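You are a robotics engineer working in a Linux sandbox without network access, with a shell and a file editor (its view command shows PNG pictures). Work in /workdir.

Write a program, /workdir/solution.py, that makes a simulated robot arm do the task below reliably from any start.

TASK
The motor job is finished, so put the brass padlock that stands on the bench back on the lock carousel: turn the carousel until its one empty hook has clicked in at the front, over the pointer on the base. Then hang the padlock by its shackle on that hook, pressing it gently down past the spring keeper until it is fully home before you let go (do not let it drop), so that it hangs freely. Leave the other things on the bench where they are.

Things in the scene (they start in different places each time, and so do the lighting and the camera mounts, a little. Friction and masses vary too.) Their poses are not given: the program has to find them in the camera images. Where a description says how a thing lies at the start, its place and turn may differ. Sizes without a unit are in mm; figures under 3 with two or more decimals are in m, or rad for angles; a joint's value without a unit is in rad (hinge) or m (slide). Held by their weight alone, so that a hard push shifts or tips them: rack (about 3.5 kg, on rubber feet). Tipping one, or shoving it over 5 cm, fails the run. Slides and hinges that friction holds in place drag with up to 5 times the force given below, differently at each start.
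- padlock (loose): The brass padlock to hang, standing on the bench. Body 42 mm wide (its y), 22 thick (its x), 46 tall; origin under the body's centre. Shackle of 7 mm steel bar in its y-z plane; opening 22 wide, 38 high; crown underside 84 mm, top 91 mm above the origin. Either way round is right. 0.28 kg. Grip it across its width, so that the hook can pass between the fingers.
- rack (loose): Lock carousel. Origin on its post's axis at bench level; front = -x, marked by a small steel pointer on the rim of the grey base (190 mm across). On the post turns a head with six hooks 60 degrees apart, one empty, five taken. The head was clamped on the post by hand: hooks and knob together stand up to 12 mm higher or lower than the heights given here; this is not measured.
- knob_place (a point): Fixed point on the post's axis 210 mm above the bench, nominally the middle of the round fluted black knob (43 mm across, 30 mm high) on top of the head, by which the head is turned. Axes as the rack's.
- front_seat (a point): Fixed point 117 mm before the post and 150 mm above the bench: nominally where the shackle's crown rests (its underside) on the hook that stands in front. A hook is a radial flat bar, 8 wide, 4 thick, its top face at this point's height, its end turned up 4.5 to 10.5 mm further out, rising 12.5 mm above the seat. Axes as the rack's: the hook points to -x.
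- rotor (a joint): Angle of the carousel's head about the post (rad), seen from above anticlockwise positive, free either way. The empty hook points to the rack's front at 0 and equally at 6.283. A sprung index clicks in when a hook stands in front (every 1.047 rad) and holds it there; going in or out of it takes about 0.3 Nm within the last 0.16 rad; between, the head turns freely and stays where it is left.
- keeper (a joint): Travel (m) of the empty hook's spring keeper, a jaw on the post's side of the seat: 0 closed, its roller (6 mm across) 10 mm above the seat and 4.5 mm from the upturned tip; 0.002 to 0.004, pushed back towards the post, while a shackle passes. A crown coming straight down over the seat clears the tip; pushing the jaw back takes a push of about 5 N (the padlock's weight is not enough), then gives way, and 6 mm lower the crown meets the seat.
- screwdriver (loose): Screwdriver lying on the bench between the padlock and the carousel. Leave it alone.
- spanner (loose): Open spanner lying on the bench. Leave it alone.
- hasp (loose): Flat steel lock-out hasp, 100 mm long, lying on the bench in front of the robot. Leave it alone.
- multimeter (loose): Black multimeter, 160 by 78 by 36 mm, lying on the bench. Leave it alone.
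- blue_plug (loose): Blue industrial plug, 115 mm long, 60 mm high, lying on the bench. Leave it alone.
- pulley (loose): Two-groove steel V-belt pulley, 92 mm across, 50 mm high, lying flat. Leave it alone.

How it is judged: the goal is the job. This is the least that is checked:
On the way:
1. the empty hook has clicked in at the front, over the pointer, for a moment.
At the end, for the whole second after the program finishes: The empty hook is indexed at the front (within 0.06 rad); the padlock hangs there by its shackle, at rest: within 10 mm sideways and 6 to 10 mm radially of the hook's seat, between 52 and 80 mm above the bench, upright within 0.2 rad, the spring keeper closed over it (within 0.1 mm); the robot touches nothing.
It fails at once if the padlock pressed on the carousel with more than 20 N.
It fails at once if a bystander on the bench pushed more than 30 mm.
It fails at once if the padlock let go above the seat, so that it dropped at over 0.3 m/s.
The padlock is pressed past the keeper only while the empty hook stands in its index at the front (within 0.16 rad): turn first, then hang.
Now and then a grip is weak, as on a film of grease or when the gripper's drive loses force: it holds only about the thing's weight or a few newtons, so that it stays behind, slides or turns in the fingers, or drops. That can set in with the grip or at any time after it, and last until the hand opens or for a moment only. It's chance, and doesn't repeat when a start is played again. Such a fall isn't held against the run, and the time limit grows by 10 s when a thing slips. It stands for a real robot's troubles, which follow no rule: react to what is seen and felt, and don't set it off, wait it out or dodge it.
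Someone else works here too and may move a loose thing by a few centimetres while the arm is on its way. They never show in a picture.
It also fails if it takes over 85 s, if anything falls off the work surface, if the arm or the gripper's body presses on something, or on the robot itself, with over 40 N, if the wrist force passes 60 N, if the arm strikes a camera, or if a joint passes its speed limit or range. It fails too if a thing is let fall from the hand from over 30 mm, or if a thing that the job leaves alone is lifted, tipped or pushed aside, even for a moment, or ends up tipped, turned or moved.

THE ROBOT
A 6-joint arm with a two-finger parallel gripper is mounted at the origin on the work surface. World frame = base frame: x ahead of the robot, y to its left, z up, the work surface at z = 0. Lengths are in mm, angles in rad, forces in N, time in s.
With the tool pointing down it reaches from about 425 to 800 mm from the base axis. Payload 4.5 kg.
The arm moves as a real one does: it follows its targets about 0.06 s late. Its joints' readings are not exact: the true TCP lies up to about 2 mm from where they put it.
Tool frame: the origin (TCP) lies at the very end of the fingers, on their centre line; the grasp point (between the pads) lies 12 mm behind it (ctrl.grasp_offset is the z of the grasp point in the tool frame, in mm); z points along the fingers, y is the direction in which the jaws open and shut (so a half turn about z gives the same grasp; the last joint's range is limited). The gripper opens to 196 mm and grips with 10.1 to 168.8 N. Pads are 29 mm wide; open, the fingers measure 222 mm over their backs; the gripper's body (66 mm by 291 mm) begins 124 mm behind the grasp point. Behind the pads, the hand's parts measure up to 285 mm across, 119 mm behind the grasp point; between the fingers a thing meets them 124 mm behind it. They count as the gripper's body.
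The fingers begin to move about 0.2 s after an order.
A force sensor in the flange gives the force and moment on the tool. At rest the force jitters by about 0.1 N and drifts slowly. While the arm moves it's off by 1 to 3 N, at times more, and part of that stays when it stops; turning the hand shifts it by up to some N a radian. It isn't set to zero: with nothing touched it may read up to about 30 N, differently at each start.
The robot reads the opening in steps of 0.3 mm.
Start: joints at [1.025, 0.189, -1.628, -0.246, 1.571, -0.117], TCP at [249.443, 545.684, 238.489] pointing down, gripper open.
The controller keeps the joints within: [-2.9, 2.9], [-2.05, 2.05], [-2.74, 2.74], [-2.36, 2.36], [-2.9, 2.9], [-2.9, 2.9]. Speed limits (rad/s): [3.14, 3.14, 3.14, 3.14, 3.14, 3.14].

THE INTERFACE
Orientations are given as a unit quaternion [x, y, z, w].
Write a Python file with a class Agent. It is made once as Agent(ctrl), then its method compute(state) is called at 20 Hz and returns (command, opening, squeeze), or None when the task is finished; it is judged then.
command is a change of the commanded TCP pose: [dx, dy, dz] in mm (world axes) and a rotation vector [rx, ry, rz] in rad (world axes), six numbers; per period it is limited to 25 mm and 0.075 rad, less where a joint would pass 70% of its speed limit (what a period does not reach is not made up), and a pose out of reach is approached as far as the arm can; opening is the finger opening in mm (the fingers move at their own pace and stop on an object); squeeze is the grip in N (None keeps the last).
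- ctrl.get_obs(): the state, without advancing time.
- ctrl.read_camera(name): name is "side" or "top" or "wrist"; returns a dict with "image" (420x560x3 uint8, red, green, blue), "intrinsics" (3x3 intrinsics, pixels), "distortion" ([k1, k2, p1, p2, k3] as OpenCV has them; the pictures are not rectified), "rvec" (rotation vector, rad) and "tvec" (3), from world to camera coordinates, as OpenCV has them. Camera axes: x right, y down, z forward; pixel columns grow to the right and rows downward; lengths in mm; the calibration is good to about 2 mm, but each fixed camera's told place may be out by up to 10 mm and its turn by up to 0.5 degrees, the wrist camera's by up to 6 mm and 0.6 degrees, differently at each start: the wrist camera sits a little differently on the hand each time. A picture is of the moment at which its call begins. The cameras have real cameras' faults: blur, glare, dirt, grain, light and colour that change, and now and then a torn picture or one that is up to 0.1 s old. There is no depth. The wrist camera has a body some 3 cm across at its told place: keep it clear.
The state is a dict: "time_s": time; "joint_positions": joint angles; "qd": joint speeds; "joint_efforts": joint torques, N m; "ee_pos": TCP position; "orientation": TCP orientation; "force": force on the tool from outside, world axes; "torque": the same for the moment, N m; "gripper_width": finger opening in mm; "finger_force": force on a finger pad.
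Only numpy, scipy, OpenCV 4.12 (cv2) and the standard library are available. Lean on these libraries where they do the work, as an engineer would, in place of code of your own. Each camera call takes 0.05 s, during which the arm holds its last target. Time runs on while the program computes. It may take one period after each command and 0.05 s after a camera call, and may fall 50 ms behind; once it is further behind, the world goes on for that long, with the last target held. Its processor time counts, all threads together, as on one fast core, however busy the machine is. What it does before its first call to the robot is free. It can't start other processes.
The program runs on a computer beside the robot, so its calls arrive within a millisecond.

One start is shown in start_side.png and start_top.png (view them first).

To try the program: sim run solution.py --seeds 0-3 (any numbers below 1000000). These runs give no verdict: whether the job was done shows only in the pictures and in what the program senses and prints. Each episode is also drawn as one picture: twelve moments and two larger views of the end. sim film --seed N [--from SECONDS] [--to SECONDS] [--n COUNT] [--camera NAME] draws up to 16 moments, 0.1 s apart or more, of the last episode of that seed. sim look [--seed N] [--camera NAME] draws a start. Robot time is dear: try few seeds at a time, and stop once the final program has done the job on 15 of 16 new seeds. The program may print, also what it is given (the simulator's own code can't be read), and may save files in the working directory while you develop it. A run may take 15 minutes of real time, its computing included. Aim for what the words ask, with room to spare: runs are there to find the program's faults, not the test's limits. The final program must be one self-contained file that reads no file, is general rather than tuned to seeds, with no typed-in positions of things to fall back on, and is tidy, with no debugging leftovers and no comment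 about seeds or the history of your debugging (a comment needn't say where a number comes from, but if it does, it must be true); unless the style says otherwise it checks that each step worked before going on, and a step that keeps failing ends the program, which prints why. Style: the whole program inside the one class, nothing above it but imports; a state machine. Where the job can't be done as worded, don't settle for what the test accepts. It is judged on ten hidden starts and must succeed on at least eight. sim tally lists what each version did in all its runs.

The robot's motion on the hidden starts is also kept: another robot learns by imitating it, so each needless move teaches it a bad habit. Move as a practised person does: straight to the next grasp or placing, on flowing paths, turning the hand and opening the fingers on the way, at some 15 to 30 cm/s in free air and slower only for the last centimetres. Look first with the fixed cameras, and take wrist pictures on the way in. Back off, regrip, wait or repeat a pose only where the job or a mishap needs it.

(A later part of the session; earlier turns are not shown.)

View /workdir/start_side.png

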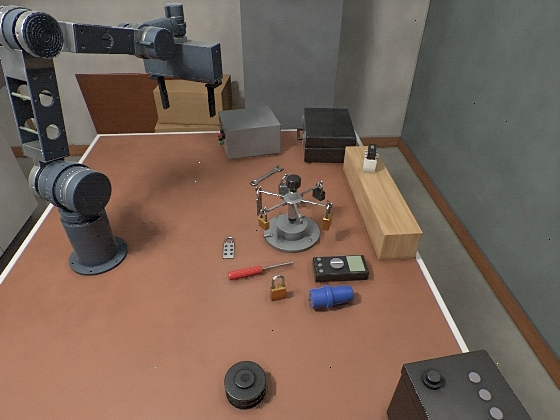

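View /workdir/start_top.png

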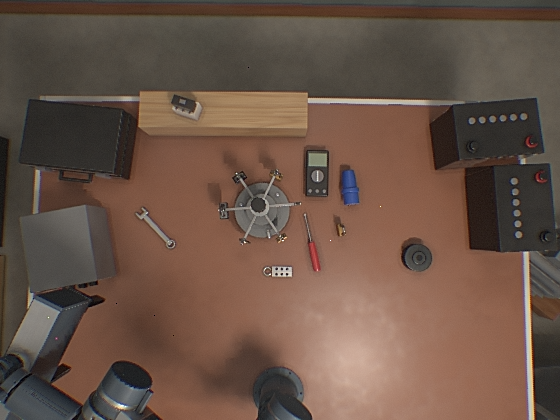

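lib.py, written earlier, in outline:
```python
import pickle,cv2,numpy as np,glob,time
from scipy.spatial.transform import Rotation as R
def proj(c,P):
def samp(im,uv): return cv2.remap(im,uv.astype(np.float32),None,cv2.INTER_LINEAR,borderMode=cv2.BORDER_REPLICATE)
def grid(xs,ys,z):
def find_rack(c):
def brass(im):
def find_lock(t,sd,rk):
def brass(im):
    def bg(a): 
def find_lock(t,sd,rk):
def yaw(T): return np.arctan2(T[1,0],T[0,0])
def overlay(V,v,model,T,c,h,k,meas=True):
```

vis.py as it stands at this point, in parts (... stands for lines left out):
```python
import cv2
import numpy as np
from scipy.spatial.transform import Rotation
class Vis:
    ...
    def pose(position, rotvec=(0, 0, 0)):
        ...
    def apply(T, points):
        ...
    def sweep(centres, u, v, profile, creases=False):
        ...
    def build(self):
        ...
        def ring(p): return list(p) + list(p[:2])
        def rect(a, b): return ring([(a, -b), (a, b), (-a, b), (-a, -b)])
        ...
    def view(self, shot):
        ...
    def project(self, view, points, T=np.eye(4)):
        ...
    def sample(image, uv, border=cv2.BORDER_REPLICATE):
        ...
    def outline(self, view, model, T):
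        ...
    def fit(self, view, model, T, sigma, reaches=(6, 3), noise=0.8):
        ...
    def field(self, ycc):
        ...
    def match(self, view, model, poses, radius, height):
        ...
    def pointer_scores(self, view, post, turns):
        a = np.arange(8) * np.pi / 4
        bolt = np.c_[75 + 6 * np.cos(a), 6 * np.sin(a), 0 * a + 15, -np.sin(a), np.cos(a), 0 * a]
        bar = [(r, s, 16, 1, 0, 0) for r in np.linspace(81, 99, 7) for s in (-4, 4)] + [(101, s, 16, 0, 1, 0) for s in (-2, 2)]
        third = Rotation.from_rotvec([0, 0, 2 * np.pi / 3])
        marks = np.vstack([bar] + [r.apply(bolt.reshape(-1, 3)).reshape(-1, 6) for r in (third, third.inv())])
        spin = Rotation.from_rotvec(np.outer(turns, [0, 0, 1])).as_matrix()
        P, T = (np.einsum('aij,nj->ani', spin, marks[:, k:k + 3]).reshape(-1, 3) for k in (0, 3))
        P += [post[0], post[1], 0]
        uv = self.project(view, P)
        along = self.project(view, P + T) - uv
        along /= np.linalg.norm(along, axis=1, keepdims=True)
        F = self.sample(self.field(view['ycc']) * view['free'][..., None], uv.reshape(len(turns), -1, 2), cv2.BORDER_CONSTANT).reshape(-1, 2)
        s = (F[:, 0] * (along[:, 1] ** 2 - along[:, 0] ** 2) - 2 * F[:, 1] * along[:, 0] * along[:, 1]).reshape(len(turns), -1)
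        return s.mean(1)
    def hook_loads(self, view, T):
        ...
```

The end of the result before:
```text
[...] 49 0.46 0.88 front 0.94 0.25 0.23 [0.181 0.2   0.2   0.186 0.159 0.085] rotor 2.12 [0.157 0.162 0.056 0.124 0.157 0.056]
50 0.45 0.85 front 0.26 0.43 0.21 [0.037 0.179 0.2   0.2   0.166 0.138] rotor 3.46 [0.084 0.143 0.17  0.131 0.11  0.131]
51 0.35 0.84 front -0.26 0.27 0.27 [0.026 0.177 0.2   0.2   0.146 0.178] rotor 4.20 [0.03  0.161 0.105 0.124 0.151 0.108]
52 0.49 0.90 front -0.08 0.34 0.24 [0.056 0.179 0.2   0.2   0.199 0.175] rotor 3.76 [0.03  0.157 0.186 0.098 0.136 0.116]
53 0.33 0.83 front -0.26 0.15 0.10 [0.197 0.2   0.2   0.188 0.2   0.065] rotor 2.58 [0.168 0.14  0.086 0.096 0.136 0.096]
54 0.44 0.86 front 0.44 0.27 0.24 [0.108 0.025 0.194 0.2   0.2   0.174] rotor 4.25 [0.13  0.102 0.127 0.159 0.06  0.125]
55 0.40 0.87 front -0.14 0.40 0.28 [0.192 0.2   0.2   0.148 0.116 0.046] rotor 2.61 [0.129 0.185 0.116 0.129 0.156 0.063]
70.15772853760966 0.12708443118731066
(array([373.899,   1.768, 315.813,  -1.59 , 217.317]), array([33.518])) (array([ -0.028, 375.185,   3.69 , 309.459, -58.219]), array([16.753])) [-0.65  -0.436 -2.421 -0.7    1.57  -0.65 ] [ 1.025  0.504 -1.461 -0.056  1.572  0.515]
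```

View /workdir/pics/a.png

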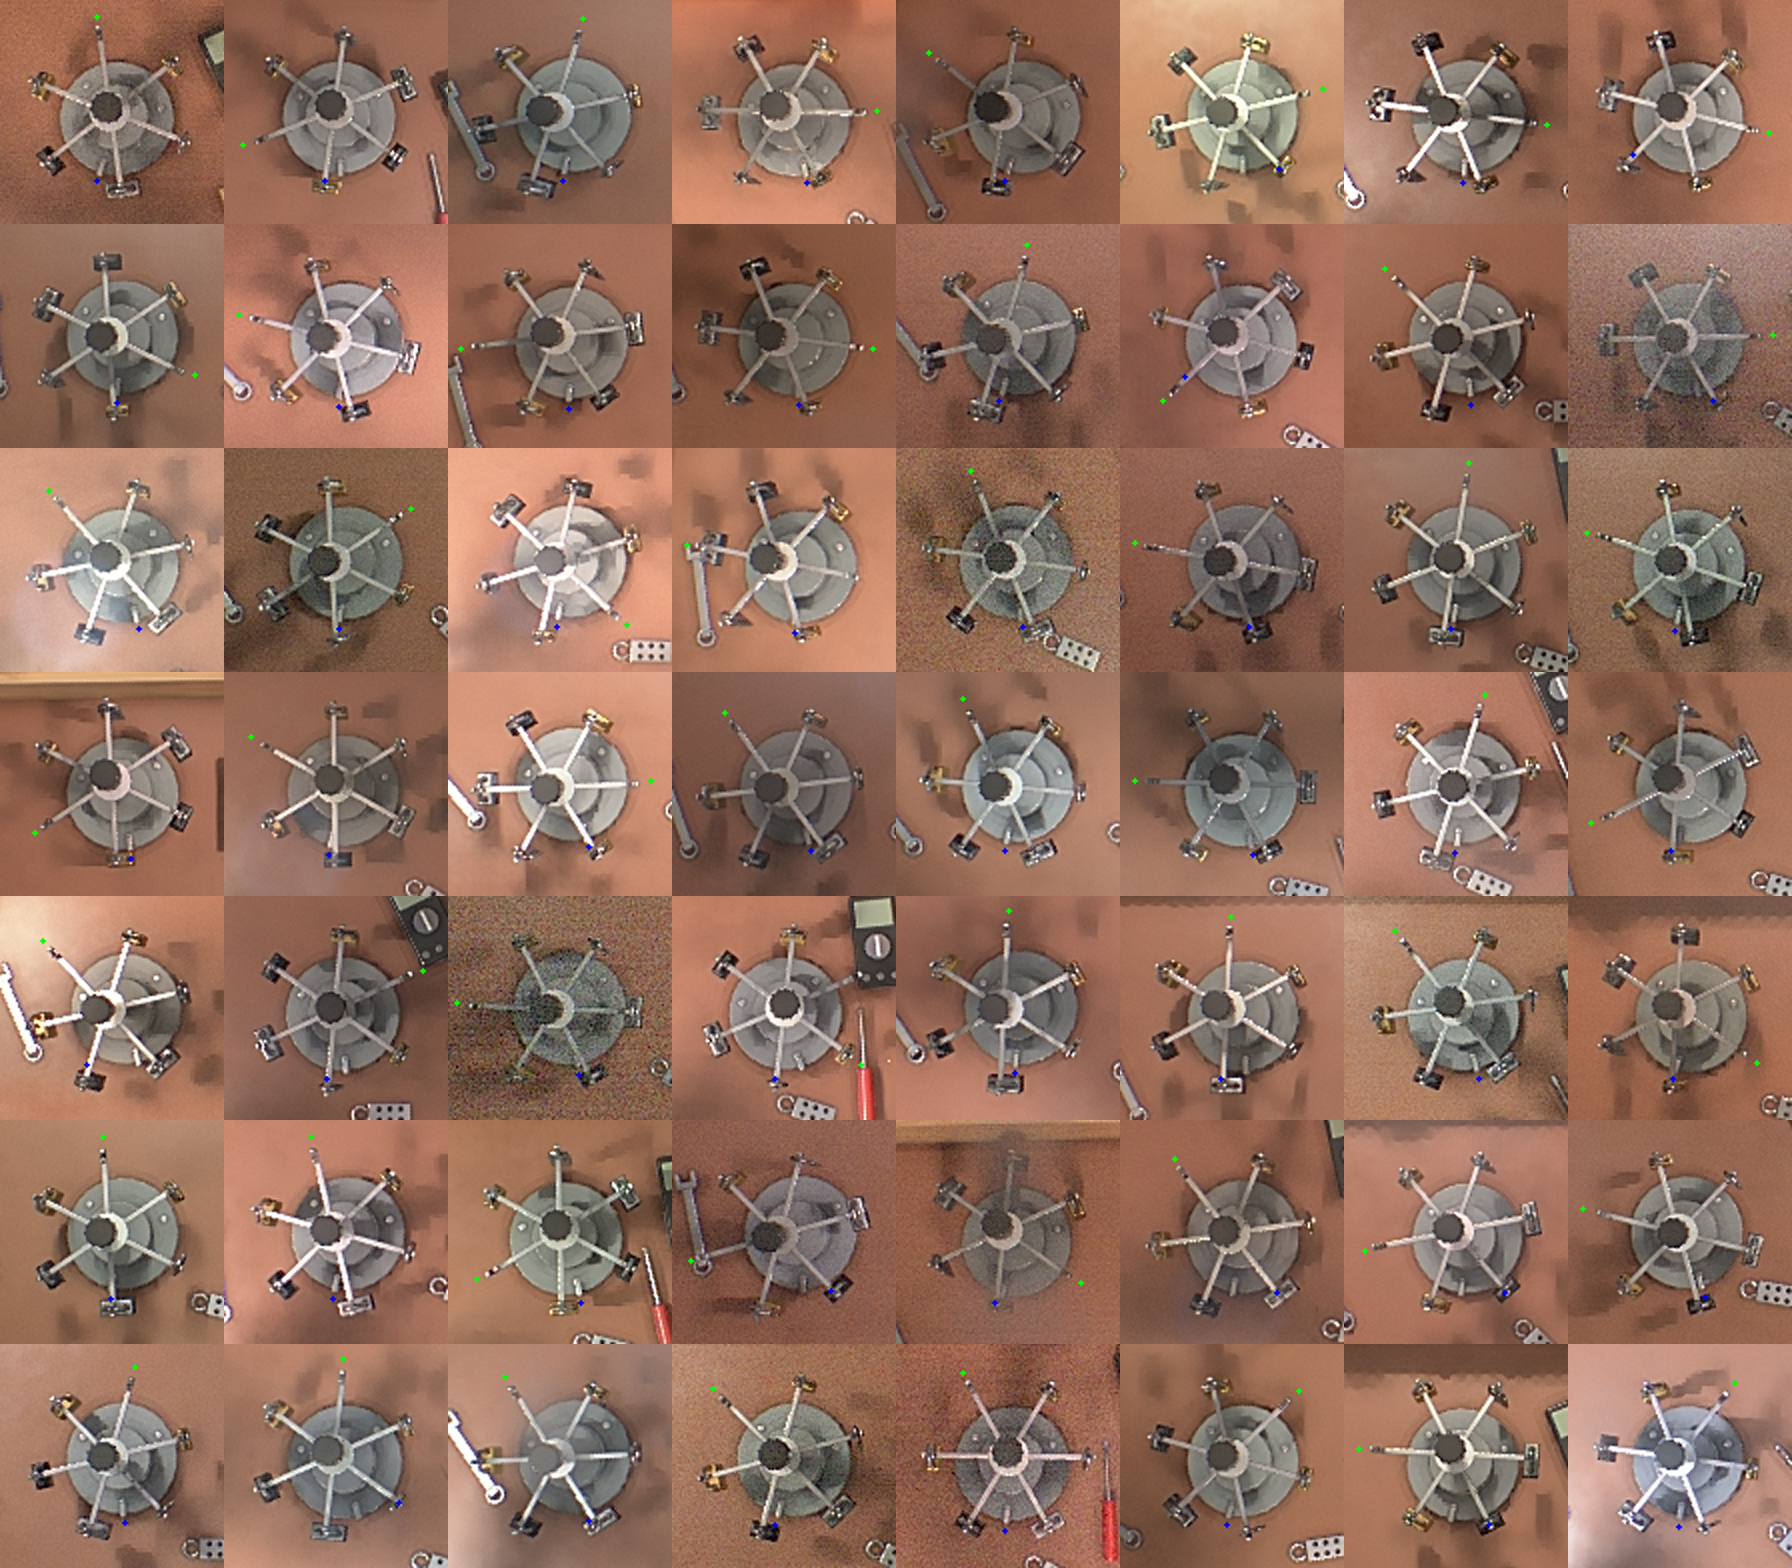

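```bash
cd /workdir; cat > solution.py <<'E'
import cv2
import numpy as np
from scipy.interpolate import BSpline
from scipy.spatial.transform import Rotation


class Agent:
    """Turns the lock carousel's empty hook to the front and hangs the padlock on it.

    A state machine: each state is a generator that yields one command per period and returns
    the name of the next state. Things are found by fitting edge models to the pictures.
    A hand pose is (x, y, z, yaw, lean), a waypoint is a hand pose and a speed limit.
    Units: mm, rad, N, s.
    """

    PERIOD = 0.05
    FAST, ACCEL, TURN_RATE = 280.0, 750.0, 1.3
    WRIST_RANGE = 2.7          # the last joint is kept within this
    PICTURE_LAG = 0.012        # a moving picture shows the scene this much earlier
    BODY_BACK = 130.5          # from the fingertips to the nearest wide part of the hand

    SEAT_RADIUS, SEAT_HEIGHT, HOOK_TOP, KNOB_TOP = 117.0, 150.0, 162.5, 225.0
    SIXTH = np.pi / 3
    CROWN = 84.0               # underside of the shackle's crown above the padlock's origin

    KNOB_OPENING, LOCK_OPENING = 68.0, 58.0
    KNOB_SQUEEZE, LOCK_SQUEEZE = 50.0, 110.0
    MAX_TRIES = 4

    def __init__(self, ctrl):
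        cv2.setNumThreads(1)
        self.ctrl = ctrl
        self.build_models()
        self.states = {f.__name__: f for f in (
            self.survey, self.reach_knob, self.turn_head, self.reach_lock, self.grip_lock,
            self.carry, self.press, self.release)}
        self.state, self.running = "survey", None
        self.tries = {}
        self.obs = self.previous = None
        self.hand, self.speed = None, 0.0
        self.opening, self.squeeze = self.KNOB_OPENING, self.KNOB_SQUEEZE
        self.mount = None          # tool frame to wrist camera frame, once calibrated
        self.rack = self.lock = None
        self.held = None           # the padlock's pose in the tool frame
        self.fronts = np.pi + np.arange(-90, 91) * 0.01    # directions in which the arm can serve a hook
        self.front_votes = np.zeros(len(self.fronts))
        self.hook_loads = []

    def compute(self, state):
        self.previous, self.obs = self.obs or state, state
        if self.hand is None:
            self.turned = Rotation.from_quat(state["orientation"])
            self.hand = np.r_[state["ee_pos"], self.heading(self.tool()), 0.0]
        while self.state in self.states:
            self.running = self.running or self.states[self.state]()
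            try:
                return next(self.running), self.opening, self.squeeze
            except StopIteration as end:
                self.state, self.running = end.value, None
        return None

    def retry(self, state, reason):
        """The state to go on with after a failed step, unless it has failed too often."""
        self.tries[reason] = self.tries.get(reason, 0) + 1
        if self.tries[reason] >= self.MAX_TRIES:
            print(f"Giving up: {reason}.")
            return "failed"
        print(f"{self.obs['time_s']:.1f} s: {reason}, trying again.")
        return state

    # ---------------------------------------------------------------- states

    def survey(self):
        """Calibrate the wrist camera and find the carousel and the padlock with the fixed cameras."""
        self.opening = self.obs["gripper_width"]
        if self.mount is None and not self.calibrate_wrist():
            problem = "the wrist camera does not see the fingers"
        else:
            top, side = self.fixed_view("top"), self.fixed_view("side")
            if not self.find_rack(top, side):
                problem = "the carousel was not found"
            elif not self.find_lock(top, side):
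                problem = "the padlock was not found"
            else:
                return "reach_knob"
        yield self.move_to(self.hand)
        return self.retry("survey", problem)

    def reach_knob(self):
        """Fly to the knob with the hand turned so that the whole turn fits the wrist's range, and grip it."""
        self.opening, self.squeeze = self.KNOB_OPENING, self.KNOB_SQUEEZE
        start, turn = self.hand.copy(), self.turn_left()
        middle = self.free_yaw(self.rack["mean"])
        yaws = middle + np.linspace(-1, 1, 41) * self.WRIST_RANGE
        yaws = yaws[np.abs(yaws + turn - middle) < self.WRIST_RANGE - 0.4]
        yaw = yaws[np.argmin(np.abs(yaws - start[3]) + 0.6 * np.abs(yaws + turn / 2 - middle))]

        def route():
            post, top = self.rack["mean"][:2], self.KNOB_TOP + self.rack["mean"][2]
            away = start[:2] - post
            near = post + away * min(0.5, 130 / (np.linalg.norm(away) + 1))
            return [(*near, top + 75, yaw, 0, self.FAST), (*post, top + 62, yaw, 0, 130),
                    (*post, top + 10, yaw, 0, 100), (*post, top - 25, yaw, 0, 70)]

        self.rack["seen"] = 0
        arrived = yield from self.glide(route, self.watch_rack, 200, self.rack, 35)
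        if not arrived:
            yield from self.rise(self.KNOB_TOP + 60)
            return self.retry("survey", "the knob could not be reached")
        yield from self.close()
        if not 36 < self.obs["gripper_width"] < 48:
            yield from self.open(self.KNOB_OPENING)
            yield from self.rise(self.KNOB_TOP + 60)
            return self.retry("reach_knob", "the knob is not between the fingers")
        return "turn_head"

    def turn_head(self):
        """Turn the knob until the empty hook stands over the pointer."""
        start = self.hand.copy()
        middle = self.free_yaw(start)
        offset = self.rack["mean"][3] - start[3]
        planned = self.turn_left()

        def route():
            self.rack["mean"][3] = self.heading(self.tool(), self.hand[3]) + offset
            goal = self.front() - self.empty_hook() * self.SIXTH - offset
            goal = self.nearest(goal, start[3] + planned, 2 * np.pi)
            return [(*start[:3], np.clip(goal, middle - self.WRIST_RANGE, middle + self.WRIST_RANGE), 0, self.FAST)]

        def watch():
            self.rack["cov"][3, 3] = 0.3 ** 2
            self.watch_rack()
            return True

        yield from self.glide(route, watch, np.inf, every=7)
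        yield self.move_to(self.hand)
        yield from self.open(self.KNOB_OPENING)
        watch()
        if abs(self.turn_left()) > 0.07:
            return self.retry("reach_knob", "the empty hook is not at the front")
        return "reach_lock"

    def reach_lock(self):
        """Fly to the padlock and lower the open fingers on both sides of it."""
        self.opening, self.squeeze = self.LOCK_OPENING, self.LOCK_SQUEEZE
        start, post = self.hand.copy(), self.rack["mean"][:2].copy()
        over = self.KNOB_TOP + self.rack["mean"][2]
        yaws = self.nearest(self.lock["mean"][3], self.free_yaw(self.lock["mean"]), np.pi) + np.pi * np.array([-1, 0, 1])
        yaws = yaws[np.abs(yaws - self.free_yaw(self.lock["mean"])) < self.WRIST_RANGE - 0.3]
        yaw = yaws[np.argmin(np.abs(yaws - start[3]) + 1.2 * np.abs(yaws - self.front() + np.pi))]
        self.lock["mean"][3] = yaw

        def route():
            x, y, _, yaw = self.lock["mean"]
            out = post + 150 * self.unit(self.lock["mean"][:2] - post)
            return [(*start[:2], over + 10, start[3], 0, 200), (*start[:2], over + 45, start[3], 0, self.FAST),
                    (*out, over + 10, (start[3] + yaw) / 2, 0, self.FAST), (x, y, 165, yaw, 0, 200),
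                    (x, y, 80, yaw, 0, 130), (x, y, self.grip_height(), yaw, 0, 70)]

        self.lock["seen"] = 0
        arrived = yield from self.glide(route, self.watch_lock, 250, self.lock, 95 - self.grip_height())
        if not arrived:
            print("lock not reached")
            return "failed"
        return "grip_lock"

    def grip_lock(self):
        """Close on the padlock and note where it sits in the hand."""
        yield from self.close()
        if not 33 < self.obs["gripper_width"] < 45:
            print("lock not gripped")
            return "failed"
        tool = self.tool()
        inside = np.linalg.inv(tool) @ self.placed(self.lock["mean"])
        self.held = self.pose((inside[0, 3], 0, inside[2, 3]), (np.pi, 0, 0))
        return "carry"

    def carry(self):
        """Lift the padlock, bring it round to the front and pass its shackle over the hook's tip."""
        start = self.hand.copy()
        self.rack["cov"] += np.diag([1.5, 1.5, 1, 0.02]) ** 2
        self.rack["seen"] = 0

        def route():
            level = self.at_hook(self.SEAT_RADIUS, 22)[2]
            away = start[:2] - self.rack["mean"][:2]
            side = self.nearest(np.arctan2(away[1], away[0]) - self.hook_angle(), 0, 2 * np.pi)
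            round_about = self.at_hook(215, 22, np.clip(0.5 * side, -0.8, 0.8))
            return [(*start[:2], start[2] + 50, *start[3:], 200), (*start[:2], start[2] + 105, *start[3:], self.FAST),
                    (*round_about, self.FAST), (*self.at_hook(185, 22), 130), (*self.at_hook(145, 22), 70),
                    (*self.at_hook(self.SEAT_RADIUS + 1, 22), 45)]

        arrived = yield from self.glide(route, self.watch_rack, 130, self.rack, 22)
        if not arrived:
            print("hook not reached")
            return "failed"
        return "press"

    def press(self):
        """Lower the crown past the keeper until it rests on the seat."""
        for _ in range(4):
            yield self.move_to(self.hand)
        zero = self.obs["force"].copy()
        hook = self.hook_angle()
        out = np.array([np.cos(hook), np.sin(hook), 0])
        seat = self.at_hook(self.SEAT_RADIUS, 0)[2]
        for _ in range(160):
            force = self.obs["force"] - zero
            radial = force @ out
            step = np.r_[out * 0.04 * (radial - np.clip(radial, -1.5, 1.5)), 0, 0]
            step[2] = -np.clip(0.06 * (13 - force[2]), -0.3, 0.4)
            if force[2] > 11 or self.obs["ee_pos"][2] < seat - 10:
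                break
            yield self.move_to(self.hand + step)
        while (self.obs["force"] - zero)[2] > 4:
            yield self.move_to(self.hand + [0, 0, 0.1, 0, 0])
        return "release"

    def release(self):
        """Let go and draw back."""
        yield from self.open(self.LOCK_OPENING + 6)
        back = self.at_hook(175, 40)
        yield from self.glide(lambda: [(*self.at_hook(150, 5), 150), (*back, 200)])
        for _ in range(6):
            self.wrist_view()
            self.fixed_view("side")
            yield self.move_to(self.hand)
        return "done"

    # ---------------------------------------------------------------- geometry of the job

    def front(self):
        return self.fronts[np.argmax(self.front_votes)]

    def empty_hook(self):
        return int(np.argmin(np.nanmean(self.hook_loads, axis=0)))

    def hook_angle(self):
        return self.rack["mean"][3] + self.empty_hook() * self.SIXTH

    def turn_left(self):
        return self.nearest(self.front() - self.hook_angle(), 0, 2 * np.pi)

    def free_yaw(self, place):
        """The hand's yaw at which the last joint is in mid range when the hand is at the place."""
        here = self.obs["ee_pos"]
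        return (self.heading(self.tool(), self.hand[3]) + self.obs["joint_positions"][5]
                + np.arctan2(place[1], place[0]) - np.arctan2(here[1], here[0]))

    def grip_height(self):
        """Height of the fingertips on the standing padlock: deep, unless the hand's body would meet the hooks."""
        post = self.apply(np.linalg.inv(self.placed(self.lock["mean"])), self.rack["mean"][:3])
        if np.linalg.norm(np.maximum(np.abs(post[:2]) - [33, 146], 0)) > 145:
            return 16.0
        height = self.HOOK_TOP + self.rack["mean"][2] + 6 - self.BODY_BACK
        return height if height < 33 else 52.0

    def at_hook(self, radius, lift, aside=0.0):
        """The hand pose that puts the held padlock's crown at a radius from the post and a height over the seat."""
        x, y, dz, _ = self.rack["mean"]
        angle = self.hook_angle()
        yaw = self.nearest(angle + np.pi, self.free_yaw((x, y)), 2 * np.pi)
        lean = np.arctan2(self.held[2, 0], self.held[0, 0])
        crown = self.attitude(yaw, lean).apply(self.apply(self.held, (0, 0, self.CROWN)))
        place = np.array([x + radius * np.cos(angle + aside), y + radius * np.sin(angle + aside), self.SEAT_HEIGHT + dz + lift])
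        return np.r_[place - crown, yaw, lean]

    # ---------------------------------------------------------------- motion

    def move_to(self, hand):
        """The command that takes the commanded pose to the given one."""
        attitude = self.attitude(*hand[3:])
        command = np.r_[hand[:3] - self.hand[:3], (attitude * self.turned.inv()).as_rotvec()]
        self.hand, self.turned = np.array(hand, float), attitude
        return command

    def glide(self, route, watch=None, within=0.0, target=None, stand_off=0.0, every=4):
        """Follow a spline through route(), whose waypoints may shift as pictures come in.

        watch() is called every few periods over the last `within` mm, and ends the move by returning
        False. The last `stand_off` mm are entered only when the wrist camera has confirmed `target`.
        Returns whether the end was reached.
        """
        points = np.vstack([np.r_[self.hand, self.FAST], route()])
        degree = min(2, len(points) - 1)
        knots = np.r_[[0] * degree, np.linspace(0, 1, len(points) - degree + 1), [1] * degree]
        lever = self.FAST / self.TURN_RATE
        most = np.array([4, 4, 4, 0.02, 0.02, 1e3])
        u, speed, since, waited = 0.0, 0.0, every, 0
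        while True:
            change = np.array(route()) - points[1:]
            points[1:] += np.clip(0.6 * change, -most, most)
            behind = np.abs(change[-1, :5] / most[:5]).max() * 4
            us = u + (1 - u) * np.linspace(0, 1, 100) ** 1.5
            path = BSpline(knots, points, degree)(us)
            steps = np.diff(path, axis=0)
            ahead = np.r_[0, np.cumsum(np.maximum(np.linalg.norm(steps[:, :3], axis=1), lever * np.linalg.norm(steps[:, 3:5], axis=1)))]
            unsure = target is not None and (target["seen"] < 2 or target["rival"] is not None or behind > 8)
            room = max(ahead[-1] - stand_off * unsure, 0)
            braking = np.sqrt(2 * self.ACCEL * room + (self.ACCEL * self.PERIOD / 2) ** 2) - self.ACCEL * self.PERIOD / 2
            speed = min(speed + self.ACCEL * self.PERIOD, braking, np.sqrt(path[:, 5] ** 2 + 2 * self.ACCEL * ahead).min())
            step = min(speed * self.PERIOD, room)
            u = np.interp(step, ahead, us)
            yield self.move_to(BSpline(knots, points, degree)(u)[:5])
            if ahead[-1] - step < 0.05 and behind < 0.5 and not unsure:
                return True
            waited += unsure and room < 1
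            if waited > 30:
                return False
            since += 1
            if watch and since >= every and ahead[-1] < within and (unsure or ahead[-1] > 0.5 * stand_off + 6):
                since = 0
                if watch() is False:
                    return False

    def rise(self, height):
        """Go straight up to a height."""
        goal = (*self.hand[:2], max(height, self.hand[2]), *self.hand[3:], 200)
        yield from self.glide(lambda: [goal])

    def close(self):
        """Close the fingers and wait until they have stopped."""
        self.opening = 0.0
        for count in range(30):
            yield self.move_to(self.hand)
            if count > 5 and self.obs["finger_force"] > 0 and abs(self.obs["gripper_width"] - self.previous["gripper_width"]) < 0.4:
                return

    def open(self, opening):
        """Open the fingers and wait until they are clear."""
        self.opening = opening
        for _ in range(30):
            yield self.move_to(self.hand)
            if self.obs["gripper_width"] > opening - 8:
                return

    # ---------------------------------------------------------------- finding things

    def calibrate_wrist(self):
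        """Find how the wrist camera sits on the hand from the outline of the open fingers."""
        view = self.view(self.ctrl.read_camera("wrist"))
        tool = self.tool()
        eye = np.linalg.inv(view["T"] @ tool)[:3, 3]
        half = self.obs["gripper_width"] / 2
        fingers = np.vstack([self.line(np.multiply(a, (1, s, 1)) - eye, np.multiply(b, (1, s, 1)) - eye, n) for s in (-1, 1) for a, b, n in (
            ((13.5, half + 12.5, -4), (13.5, half + 14, -50), 10), ((13.5, half + 5, -0.3), (13.5, half + 10.4, -0.3), 4),
            ((10, half + 1.15, -0.15), (-10, half + 1.15, -0.15), 8), ((-14.1, half + 1.15, -3), (-14.1, half + 1.15, -16), 6))])
        body = self.line(np.array([28.1, -32, -135.5]) - eye, np.array([28.1, 32, -135.5]) - eye, 10)
        sigma = (3, 3, 3, 0.005, 0.005, 0.005)
        told = tool @ self.pose(eye)
        rough, _, _ = self.fit(view, fingers, told, sigma, (16, 6))
        fitted, quality, _ = self.fit(view, np.vstack([fingers, body]), told, sigma, (6, 3), rough)
        if quality > 0.75:
            self.mount = view["T"] @ fitted @ self.pose(-eye)
        return quality > 0.75

    def find_rack(self, top, side):
        """Search the whole of the arm's reach for the six-armed head."""
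        guesses = [self.placed((600, 0, 0, a)) for a in np.arange(15) * self.SIXTH / 15]
        score, T = max(self.match(top, self.head_model, guesses, 450, self.SEAT_HEIGHT), key=lambda m: m[0])
        T, quality, _ = self.fit(top, self.head_model, T, (10, 10, 0, 0, 0, 0.1), (3, 2))
        if score < 0.18 or quality < 0.6:
            return False
        self.rack = self.track(T, (10, 10, 8, 0.05))
        self.front_votes[:], self.hook_loads = 0, []
        self.read_pointer(top, T, 0.5)
        self.read_hooks(top, T)
        self.read_hooks(side, self.match(side, self.head_model, [T], 40, self.SEAT_HEIGHT)[0][1])
        return True

    def find_lock(self, top, side):
        """Search the bench for a patch that is brass in both fixed cameras, then for the padlock's turn."""
        x, y = np.meshgrid(np.arange(250, 850, 5.0), np.arange(-650, 650, 5.0))
        points = np.c_[x.ravel(), y.ravel(), np.full(x.size, 28)]
        both = np.hypot(x - self.rack["mean"][0], y - self.rack["mean"][1]) > 150
        for view in (top, side):
            brass = self.sample(self.brass(view["image"]), self.project(view, points).reshape(*x.shape, 2), cv2.BORDER_CONSTANT)
            both = both * np.sqrt(np.maximum(cv2.GaussianBlur(brass, (0, 0), 2) - cv2.GaussianBlur(brass, (0, 0), 7), 0))
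        best = np.argmax(both)
        guesses = [self.placed((*points[best, :2], 0, a)) for a in np.arange(18) * np.pi / 18]
        found = [self.match(view, self.lock_model, guesses, 18, 40) for view in (top, side)]
        turn = np.argmax([a[0] + b[0] for a, b in zip(*found)])
        self.lock = self.track(found[0][turn][1], (10, 10, 0.1, 0.3))
        return both.max() > 0.04

    def watch_rack(self):
        """Take a wrist picture and update the head's pose, the pointer's direction and the hooks' loads."""
        view = self.wrist_view()
        turns = (-0.06, 0, 0.06) if self.rack["cov"][3, 3] < 0.1 ** 2 and not self.rack["missed"] else np.arange(-6, 6) * self.SIXTH / 12
        guesses = [self.placed(self.rack["mean"] + [0, 0, 0, a]) for a in turns]
        score, T = max(self.match(view, self.head_model, guesses, 55, self.SEAT_HEIGHT), key=lambda m: m[0])
        T, quality, cov = self.fit(view, self.head_model, T, (10, 10, 8, 0, 0, 0.1))
        self.rack["missed"] = score < 0.15 or quality < 0.3
        if not self.rack["missed"] and self.update(self.rack, view, T, cov, self.SEAT_HEIGHT, self.SIXTH):
            T = self.placed((*T[:3, 3], self.nearest(self.heading(T), self.rack["mean"][3], self.SIXTH)))
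            self.read_pointer(view, T, 1.0)
            self.read_hooks(view, T)

    def watch_lock(self):
        """Take a wrist picture and update the standing padlock's pose."""
        view = self.wrist_view()
        guesses = [self.placed(self.lock["mean"] + [0, 0, 0, a]) for a in np.arange(-7, 7) * np.pi / 14]
        score, T = max(self.match(view, self.lock_model, guesses, 60, 46), key=lambda m: m[0])
        T, quality, cov = self.fit(view, self.lock_model, T, (5, 5, 0, 0, 0, 0.15), (4, 2))
        if score > 0.2 and quality > 0.3:
            self.update(self.lock, view, T, cov, 46, np.pi)

    def read_pointer(self, view, head, weight):
        """Add one picture's evidence for the direction of the pointer and the two bolts on the base."""
        base, quality, _ = self.fit(view, self.base_model, self.pose((*head[:2, 3], 0)), (3, 3, 0, 0, 0, 0), (3, 2))
        if quality < 0.4:
            return
        free = view["free"].copy()
        for k in range(6):
            arm = head @ self.pose((0, 0, 0), (0, 0, k * self.SIXTH))
            self.blank(view, free, arm, (0, -7, 146), (128, 7, 152))
            if not self.hook_loads or k != self.empty_hook():
                self.blank(view, free, arm, (106, -24, 75), (128, 24, 155))
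        self.blank(view, free, head, (-22, -22, 150), (22, 22, 225))
        spin = Rotation.from_rotvec(np.outer(self.fronts, (0, 0, 1))).as_matrix()
        points, tangents = (np.einsum("aij,nj->ani", spin, self.pointer_model[:, k:k + 3]).reshape(-1, 3) for k in (0, 3))
        uv, along = self.project_edges(view, points, tangents, base)
        field = self.sample(self.edge_field(view["ycc"]) * free[..., None], uv.reshape(len(spin), -1, 2), cv2.BORDER_CONSTANT)
        self.front_votes += weight * np.sum(field * self.edge_code(along).reshape(field.shape), axis=2).mean(axis=1)

    def read_hooks(self, view, head):
        """Note for each hook how much the place where a lock would hang differs from what is beside it."""
        lock = [(117, s * y, z) for s in (-1, 1) for y, z in ((10, 150), (13, 142), (13, 130), (12, 115), (12, 100))]
        beside = [(117, s * 42, z) for s in (-1, 1) for z in (150, 125, 100)]
        loads = np.full(6, np.nan)
        for k in range(6):
            uv = self.project(view, lock + beside, head @ self.pose((0, 0, 0), (0, 0, k * self.SIXTH)))[None]
            if self.sample(view["free"], uv[:, :len(lock)], cv2.BORDER_CONSTANT).all():
                here, there = np.split(self.sample(view["ycc"], uv)[0], [len(lock)])
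                contrast = np.linalg.norm((here[:, None] - there) * [0.5, 1, 1], axis=2).min(axis=1) / (there[:, 0].mean() + 40)
                loads[k] = np.minimum(contrast, 0.2).mean()
        self.hook_loads.append(loads)

    def track(self, T, sigma):
        """A Kalman estimate of (x, y, z, yaw)."""
        return {"mean": np.r_[T[:3, 3], self.heading(T)], "cov": np.diag(np.square(sigma, dtype=float)),
                "seen": 0, "rival": None, "missed": False}

    def update(self, track, view, T, cov, height, symmetry):
        """Fuse a sighting. One that disagrees is believed only if the next says the same: the thing was moved."""
        seen = np.r_[T[:3, 3], self.nearest(self.heading(T), track["mean"][3], symmetry)]
        sight = self.unit(T[:3, 3] + [0, 0, height] - np.linalg.inv(view["T"])[:3, 3])
        axes = np.zeros((4, 6))
        axes[:3, :3], axes[3, 3:] = T[:3, :3], T[2, :3]
        noise = 2 * axes @ cov @ axes.T + np.diag(np.square([0.5 + 0.008 * view["speed"]] * 3 + [0.004 + 0.015 * view["spin"]]))
        if cov[2, 2] > 0:
            noise[:3, :3] += 4 ** 2 * np.outer(sight, sight)
        track["cov"] += np.diag([0.3, 0.3, 0.1, 0.003]) ** 2
        for mean, spread in [(track["mean"], track["cov"])] + [track["rival"]] * (track["rival"] is not None):
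            miss = seen - mean
            if miss @ np.linalg.solve(spread + noise, miss) < 30:
                gain = spread @ np.linalg.inv(spread + noise)
                track.update(mean=mean + gain @ miss, cov=spread - gain @ spread, rival=None, seen=track["seen"] + 1)
                return True
        track["rival"] = (seen, noise)
        return False

    # ---------------------------------------------------------------- pictures

    def view(self, shot):
        return {"image": shot["image"], "K": shot["intrinsics"], "distortion": shot["distortion"],
                "T": self.pose(shot["tvec"], shot["rvec"]), "free": np.ones(shot["image"].shape[:2], np.uint8),
                "ycc": cv2.cvtColor(shot["image"].astype(np.float32), cv2.COLOR_RGB2YCrCb) * np.float32([1, 2.5, 2.5])}

    def fixed_view(self, name):
        return self.view(self.ctrl.read_camera(name))

    def wrist_view(self):
        """A wrist picture with its calibrated pose, and with the hand and what it holds masked out."""
        now = self.ctrl.get_obs()
        view = self.view(self.ctrl.read_camera("wrist"))
        span = max(now["time_s"] - self.previous["time_s"], self.PERIOD)
        velocity = (now["ee_pos"] - self.previous["ee_pos"]) / span
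        spin = (Rotation.from_quat(now["orientation"]) * Rotation.from_quat(self.previous["orientation"]).inv()).as_rotvec() / span
        turned = Rotation.from_rotvec(-self.PICTURE_LAG * spin) * Rotation.from_quat(now["orientation"])
        tool = self.pose(now["ee_pos"] - self.PICTURE_LAG * velocity, turned.as_rotvec())
        view.update(T=self.mount @ np.linalg.inv(tool), tool=tool, spin=np.linalg.norm(spin),
                    speed=np.linalg.norm(velocity) + 100 * np.linalg.norm(spin))
        half = now["gripper_width"] / 2
        for s in (-1, 1):
            self.blank(view, view["free"], tool, (-16, s * (half - 1), -110), (16, s * (half + 17), 2))
        view["free"][int(self.project(view, [(31, 0, -135.5)], tool)[0, 1]):] = 0
        if self.held is not None:
            self.blank(view, view["free"], tool @ self.held, (-13, -22, -2), (13, 22, 93))
        return view

    def blank(self, view, mask, T, low, high):
        """Clear a box's image in a mask."""
        corners = np.stack(np.meshgrid(*zip(low, high)), axis=-1).reshape(-1, 3)
        cv2.fillConvexPoly(mask, cv2.convexHull(np.rint(self.project(view, corners, T)).astype(np.int32)), 0)

    def project(self, view, points, T=np.eye(4)):
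        local = self.apply(view["T"] @ T, points)
        local[:, 2] = np.maximum(local[:, 2], np.hypot(local[:, 0], local[:, 1]) / 1.2)    # where the lens model holds
        return cv2.projectPoints(local, np.zeros(3), np.zeros(3), view["K"], view["distortion"])[0][:, 0]

    def project_edges(self, view, points, tangents, T):
        uv = self.project(view, points, T)
        along = self.project(view, points + tangents, T) - uv
        return uv, along / (np.linalg.norm(along, axis=1, keepdims=True) + 1e-9)

    def outline(self, view, model, T):
        """The model's visible edge points, their pixels and their directions in the picture."""
        sight = np.linalg.inv(view["T"] @ T)[:3, 3] - model[:, :3]
        first, second = (np.sum(sight * model[:, k:k + 3], axis=1) >= 0 for k in (6, 9))
        visible = model[(first != second) | (first & (model[:, 12] > 0))]
        return visible[:, :3], *self.project_edges(view, visible[:, :3], visible[:, 3:6], T)

    @staticmethod
    def sample(image, uv, border=cv2.BORDER_REPLICATE):
        return cv2.remap(image, uv.astype(np.float32), None, cv2.INTER_LINEAR, borderMode=border)

    @staticmethod
    def brass(image):
        """How much yellower each pixel is than the bench around it."""
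        red, green, blue = cv2.split(np.log(cv2.GaussianBlur(image.astype(np.float32), (0, 0), 0.8) + 12))

        def above_bench(a):
            small = cv2.resize(a, None, fx=0.125, fy=0.125, interpolation=cv2.INTER_AREA)
            return a - cv2.resize(cv2.medianBlur(cv2.medianBlur(small, 5), 5), a.shape[::-1])

        return np.clip(above_bench(green - blue) - np.maximum(above_bench(red - green), 0), 0, 1) * (red - green > 0.03)

    @staticmethod
    def edge_field(ycc):
        """Edge direction per pixel as a doubled angle, of length up to 1 whatever the light."""
        smooth = cv2.GaussianBlur(ycc, (0, 0), 0.7)
        gx, gy = cv2.Sobel(smooth, -1, 1, 0, scale=0.25), cv2.Sobel(smooth, -1, 0, 1, scale=0.25)
        xx, yy, xy = (cv2.transform(a, np.ones((1, 3), np.float32)) for a in (gx * gx, gy * gy, gx * gy))
        norm = xx + yy + (0.1 * (smooth[..., 0] + 40)) ** 2
        return cv2.GaussianBlur(cv2.merge([(xx - yy) / norm, 2 * xy / norm]), (0, 0), 0.8)

    @staticmethod
    def edge_code(along):
        return np.c_[along[:, 1] ** 2 - along[:, 0] ** 2, -2 * along[:, 0] * along[:, 1]]

    def match(self, view, model, poses, radius, height):
        """Slide the model's outline over the picture: (score, pose shifted over the bench) for each pose."""
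        centre = np.r_[poses[0][:2, 3], height]
        corner = self.project(view, centre + np.array([[0, 0, 0], [1, 0, 0], [0, 1, 0]]))
        pixels_per_mm = (corner[1:] - corner[0]).T
        shrink = min(1, 0.7 / np.linalg.norm(pixels_per_mm, 2))
        reach = int(radius * shrink * np.linalg.norm(pixels_per_mm, 2)) + 1
        small = cv2.resize(view["ycc"], None, fx=shrink, fy=shrink, interpolation=cv2.INTER_AREA)
        free = cv2.resize(view["free"], small.shape[1::-1])
        field = self.edge_field(small) * free[..., None]
        found = []
        for T in poses:
            _, uv, along = self.outline(view, model, T)
            uv = (uv + 0.5) * shrink - 0.5
            count = max(self.sample(free, uv[None], cv2.BORDER_CONSTANT).sum(), len(uv) / 4)
            uv = np.rint(uv).astype(int)
            low, size = uv.min(axis=0), np.ptp(uv, axis=0) + 1
            template = np.zeros((size[1], size[0], 2), np.float32)
            np.add.at(template, tuple((uv - low).T[::-1]), self.edge_code(along) / count)
            window = cv2.warpAffine(field, np.float32(np.c_[np.eye(2), reach - low]), tuple(size + 2 * reach), flags=cv2.INTER_NEAREST)
            _, score, _, at = cv2.minMaxLoc(cv2.matchTemplate(window, template, cv2.TM_CCORR))
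            shift = np.linalg.lstsq(pixels_per_mm, (np.array(at) - reach) / shrink, rcond=1e-3)[0]
            found.append((score, self.pose((*shift, 0)) @ T))
        return found

    def fit(self, view, model, T, sigma, reaches=(6, 3), guess=None):
        """Refine a pose by pulling the outline onto the picture's edges, searched `reaches` pixels wide.

        sigma is the prior spread along and about the model's axes, 0 for fixed.
        Returns the pose, the share of the outline that lies on an edge, and the covariance.
        """
        sigma = np.array(sigma, float)
        axes = np.flatnonzero(sigma)
        first = np.eye(4) if guess is None else np.linalg.inv(T) @ guess
        delta = np.r_[first[:3, 3], Rotation.from_matrix(first[:3, :3]).as_rotvec()]

        def moved(d):
            return T @ self.pose(d[:3], d[3:])

        for reach in reaches:
            points, uv, along = self.outline(view, model, moved(delta))
            free = self.sample(view["free"], uv[None], cv2.BORDER_CONSTANT)[0] > 0
            if free.sum() < 12:
                return T, 0.0, np.diag(sigma ** 2)
            points, uv, along = points[free], uv[free], along[free]
            normal = along[:, ::-1] * [1, -1]
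            J = np.stack([np.sum((self.project(view, points, moved(delta + 1e-3 * sigma * np.eye(6)[k])) - uv) * normal, axis=1) / 1e-3
                          for k in axes], axis=1)
            offsets = np.arange(-reach - 2, reach + 2.1, 0.5)
            across = uv[:, None] + offsets[:, None] * normal[:, None]
            profile = np.mean([self.sample(view["ycc"], across + k * along[:, None]) for k in range(-2, 3)], axis=0)
            edge = np.linalg.norm(profile[:, 3:] - profile[:, :-3], axis=2) / (profile[..., 0].mean(axis=1, keepdims=True) + 40)
            before, mid, after = edge[:, :-2], edge[:, 1:-1], edge[:, 2:]
            peak = (mid > before) & (mid >= after)
            at = offsets[2:-3] + 0.25 + 0.25 * peak * (after - before) / np.maximum(2 * mid - before - after, 1e-6)
            strength = peak * mid ** 2 / (mid ** 2 + 0.06 ** 2)
            step, rows = np.zeros(len(axes)), np.arange(len(points))
            for width in np.geomspace(0.7 * reach, max(0.8, reach / 5), 8):
                miss = at - (J @ step)[:, None]
                vote = strength * np.exp(-0.5 * (miss / width) ** 2)
                best = np.argmax(vote * np.sqrt(mid), axis=1)
                weight = vote[rows, best] / 0.8 ** 2
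                H = J.T @ (weight[:, None] * J) + np.eye(len(axes))
                step += np.linalg.solve(H, J.T @ (weight * miss[rows, best]) - delta[axes] / sigma[axes] - step)
            delta[axes] += step * sigma[axes]
        cov = np.zeros((6, 6))
        cov[np.ix_(axes, axes)] = np.linalg.inv(H) * np.outer(sigma[axes], sigma[axes])
        return moved(delta), vote[rows, best].mean(), cov

    # ---------------------------------------------------------------- edge models

    def build_models(self):
        """A model has a row per edge point: place, tangent, the two faces' normals, and 1 if it shows as a crease."""
        X, Y, Z = np.eye(3)

        def closed(corners):
            return list(corners) + list(corners[:2])

        def box(a, b):
            return closed([(a, -b), (a, b), (-a, b), (-a, -b)])

        def rim(radius, bottom, top):
            return [(0, bottom), (radius, bottom), (radius, top), (0, top)]

        def spokes(angles):
            return np.c_[np.cos(angles), np.sin(angles), 0 * angles]

        ring = spokes(np.arange(24) * np.pi / 12)
        head = [self.sweep(0 * ring, ring, Z, rim(20.5, 196, 224))]
        for out in spokes(np.arange(6) * self.SIXTH):
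            side = np.cross(Z, out)
            head += [self.sweep(np.outer(np.arange(38, 104, 8), out) + 148 * Z, side, Z, box(4, 2)),
                     self.sweep(np.outer((-1.5, 0, 1.5), side), out, Z, rim(127.5, 146, 160)),
                     self.sweep(np.outer((123, 125), out) + 153 * Z, side, Z, box(4, 7))]
        self.head_model = np.vstack(head)

        ring = spokes(np.arange(48) * np.pi / 24)
        self.base_model = self.sweep(0 * ring, ring, Z, rim(95, 3, 12))
        ring = spokes(np.arange(8) * np.pi / 4)
        self.pointer_model = np.vstack(
            [self.line((81, y, 16), (99, y, 16), 7)[:, :6] for y in (-4, 4)] + [self.line((101, -2, 16), (101, 2, 16), 2)[:, :6]]
            + [np.c_[75 * bolt + 6 * ring + 15 * Z, np.cross(Z, ring)] for bolt in spokes(np.array([2, 4]) * self.SIXTH)])

        bar = closed(3.5 * spokes(np.arange(16) * np.pi / 8)[:, :2])
        arc = np.roll(spokes(np.linspace(0, np.pi, 9)), 1, axis=1)
        self.lock_model = np.vstack([
            self.sweep(np.outer(np.linspace(-16, 16, 9), Y) + 23 * Z, X, Z, box(10.3, 22.3), True),
            self.sweep(np.outer(np.linspace(-6, 6, 5), X) + 23 * Z, Y, Z, box(20.3, 22.3), True),
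            self.sweep(np.outer(np.linspace(6, 40, 5), Z), X, Y, box(10.3, 20.3)),
            self.sweep(14.5 * arc + 73 * Z, arc, X, bar),
            self.sweep([(0, y, z) for y in (-14.5, 14.5) for z in (54, 63)], X, Y, bar)])

    @staticmethod
    def sweep(centres, u, v, profile, creases=False):
        """The edges made by the inner corners of an anticlockwise (u, v) profile at each of the centres."""
        centres = np.array(centres, float)
        u, v = np.broadcast_to(u, centres.shape), np.broadcast_to(v, centres.shape)
        rows = []
        for a, b, c in zip(profile, profile[1:], profile[2:]):
            faces = [(q[1] - p[1]) * u - (q[0] - p[0]) * v for p, q in ((a, b), (b, c))]
            rows.append(np.c_[centres + b[0] * u + b[1] * v, np.cross(u, v), faces[0], faces[1], np.full(len(u), creases)])
        return np.vstack(rows)

    def line(self, a, b, count):
        """A straight edge that is always visible."""
        return np.c_[np.linspace(a, b, count), np.tile(np.r_[self.unit(np.subtract(b, a)), np.zeros(6), 1], (count, 1))]

    # ---------------------------------------------------------------- frames

    def tool(self):
        return self.pose(self.obs["ee_pos"], Rotation.from_quat(self.obs["orientation"]).as_rotvec())

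    def placed(self, place):
        return self.pose(place[:3], (0, 0, place[3]))

    def heading(self, T, near=0.0):
        """The turn of a frame about the vertical, read from its y axis."""
        side = T[:2, 1] * np.sign(T[2, 2])
        return self.nearest(np.arctan2(-side[0], side[1]), near, 2 * np.pi)

    @staticmethod
    def attitude(yaw, lean):
        return Rotation.from_euler("ZYX", (yaw, lean, np.pi))

    @staticmethod
    def pose(position, rotvec=(0, 0, 0)):
        T = np.eye(4)
        T[:3, :3] = cv2.Rodrigues(np.array(rotvec, float))[0]
        T[:3, 3] = position
        return T

    @staticmethod
    def apply(T, points):
        return np.asarray(points, float) @ T[:3, :3].T + T[:3, 3]

    @staticmethod
    def nearest(angle, near, period):
        return near + (angle - near + period / 2) % period - period / 2

    @staticmethod
    def unit(vector):
        return vector / (np.linalg.norm(vector) + 1e-9)
E
cat > wrap.txt <<'E'


import pickle, traceback, time, copy
_Agent = Agent
class _Ctrl:
    def __init__(s, c, a): s.c = c; s.a = a; s.grasp_offset = c.grasp_offset
    def get_obs(s):
        s.last = s.c.get_obs(); return s.last
    def read_camera(s, n):
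        r = s.c.read_camera(n)
        s.a.pics.append(dict(r, name=n, st=getattr(s, 'last', None), obs=s.a.obs, prev=s.a.previous, state=s.a.state, held=s.a.held, rack=copy.deepcopy(s.a.rack), lock=copy.deepcopy(s.a.lock), fits=[], matches=[]))
        return r
class Agent(_Agent):
    def __init__(s, ctrl):
        s.pics = []; s.log = []
        super().__init__(_Ctrl(ctrl, s))
    def fit(s, view, model, *a, **k):
        r = super().fit(view, model, *a, **k); s.pics[-1]['fits'].append((len(model), r)); return r
    def match(s, *a, **k):
        r = super().match(*a, **k); s.pics[-1]['matches'].append(max(r, key=lambda m: m[0])); return r
    def compute(s, st):
        try: r = super().compute(st)
        except Exception:
            print(traceback.format_exc()); r = None
        s.log.append(dict(st, state=s.state, hand=s.hand.copy(), opening=s.opening, rack=None if s.rack is None else s.rack['mean'].copy(), held=s.held,
                          lock=None if s.lock is None else s.lock['mean'].copy(), front=s.front(), hook=s.hook_angle() if s.hook_loads else 0))
        if r is not None and st['time_s'] > 80: r = None
        if r is None or len(s.log) % 100000 == 0: s.dump()
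        return r
    def dump(s):
        import zlib
        tag = '%08x' % zlib.crc32(s.pics[1]['tvec'].tobytes())
        pickle.dump(dict(log=s.log, pics=s.pics, mount=s.mount, votes=s.front_votes, loads=s.hook_loads), open('/workdir/runs/%s.pkl' % tag, 'wb'))
        print('TAG', tag, s.state)
E
mkdir -p runs; cat > go.sh <<'E'
#!/bin/bash
cd /workdir; cat solution.py ${EXTRA:-/dev/null} wrap.txt > dev.py; sim run dev.py --seeds $1 | tee last.txt
python3 - <<'P'
import re,os
s=None
for l in open('/workdir/last.txt'):
    m=re.match(r'seed (\d+):',l)
    if m: s=m.group(1)
    m=re.search(r'TAG (\w+)',l)
    if m and os.path.exists(f'/workdir/runs/{m.group(1)}.pkl'): os.replace(f'/workdir/runs/{m.group(1)}.pkl',f'/workdir/runs/s{s}.pkl')
P
E
chmod +x go.sh
cat > mock.py <<'E'
from lib import *
from solution import Agent
for f in sorted(glob.glob('data/cap*')):
    d=pickle.load(open(f,'rb'))
    class C:
        grasp_offset=-11.5
        def get_obs(s): return d['st']
        def read_camera(s,n): return d[n][0]
    a=Agent(C());t=time.time();r=a.compute(d['st']);print(a.state,'%.2f'%(time.time()-t),a.rack['mean'],a.lock['mean'],'%.2f'%(a.front()-np.pi),a.empty_hook(),'%.2f'%a.turn_left(),np.linalg.inv(a.mount)[:3,3])
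    for i in range(60): r=a.compute(d['st'])
E
python3 mock.py
```

```text
reach_knob 0.29 [563.145 149.866   0.      0.787] [ 448.325 -245.068    0.       0.349] 0.06 5 -2.82 [  77.522    1.335 -243.785]
reach_knob 0.28 [607.341 169.336   0.      0.963] [ 636.641 -251.692    0.       1.047] 0.27 5 -2.79 [  80.475    4.888 -245.448]
reach_knob 0.25 [491.94  247.963   0.      0.578] [ 498.334 -281.634    0.       0.524] 0.24 0 2.80 [  81.422    0.157 -244.505]
reach_knob 0.30 [568.524 145.24    0.      0.798] [ 468.565 -251.076    0.       1.047] -0.26 0 2.08 [  82.964    0.411 -247.123]
reach_knob 0.29 [606.884  20.712   0.      0.535] [ 493.533 -210.052    0.       0.   ] -0.07 0 2.54 [  78.441   -0.187 -241.954]
reach_knob 0.27 [574.868 154.257   0.      0.221] [ 480.    -265.       0.       1.745] -0.26 5 -2.58 [  75.695    1.163 -251.168]
reach_knob 0.33 [654.226  99.91    0.      0.499] [ 380.186 -291.461    0.       2.094] -0.16 1 1.44 [  77.615    2.34  -245.263]
reach_knob 0.32 [580.899 152.969   0.      0.375] [ 553.379 -341.717    0.       2.618] -0.13 5 -2.60 [  73.038    0.015 -248.84 ]
```

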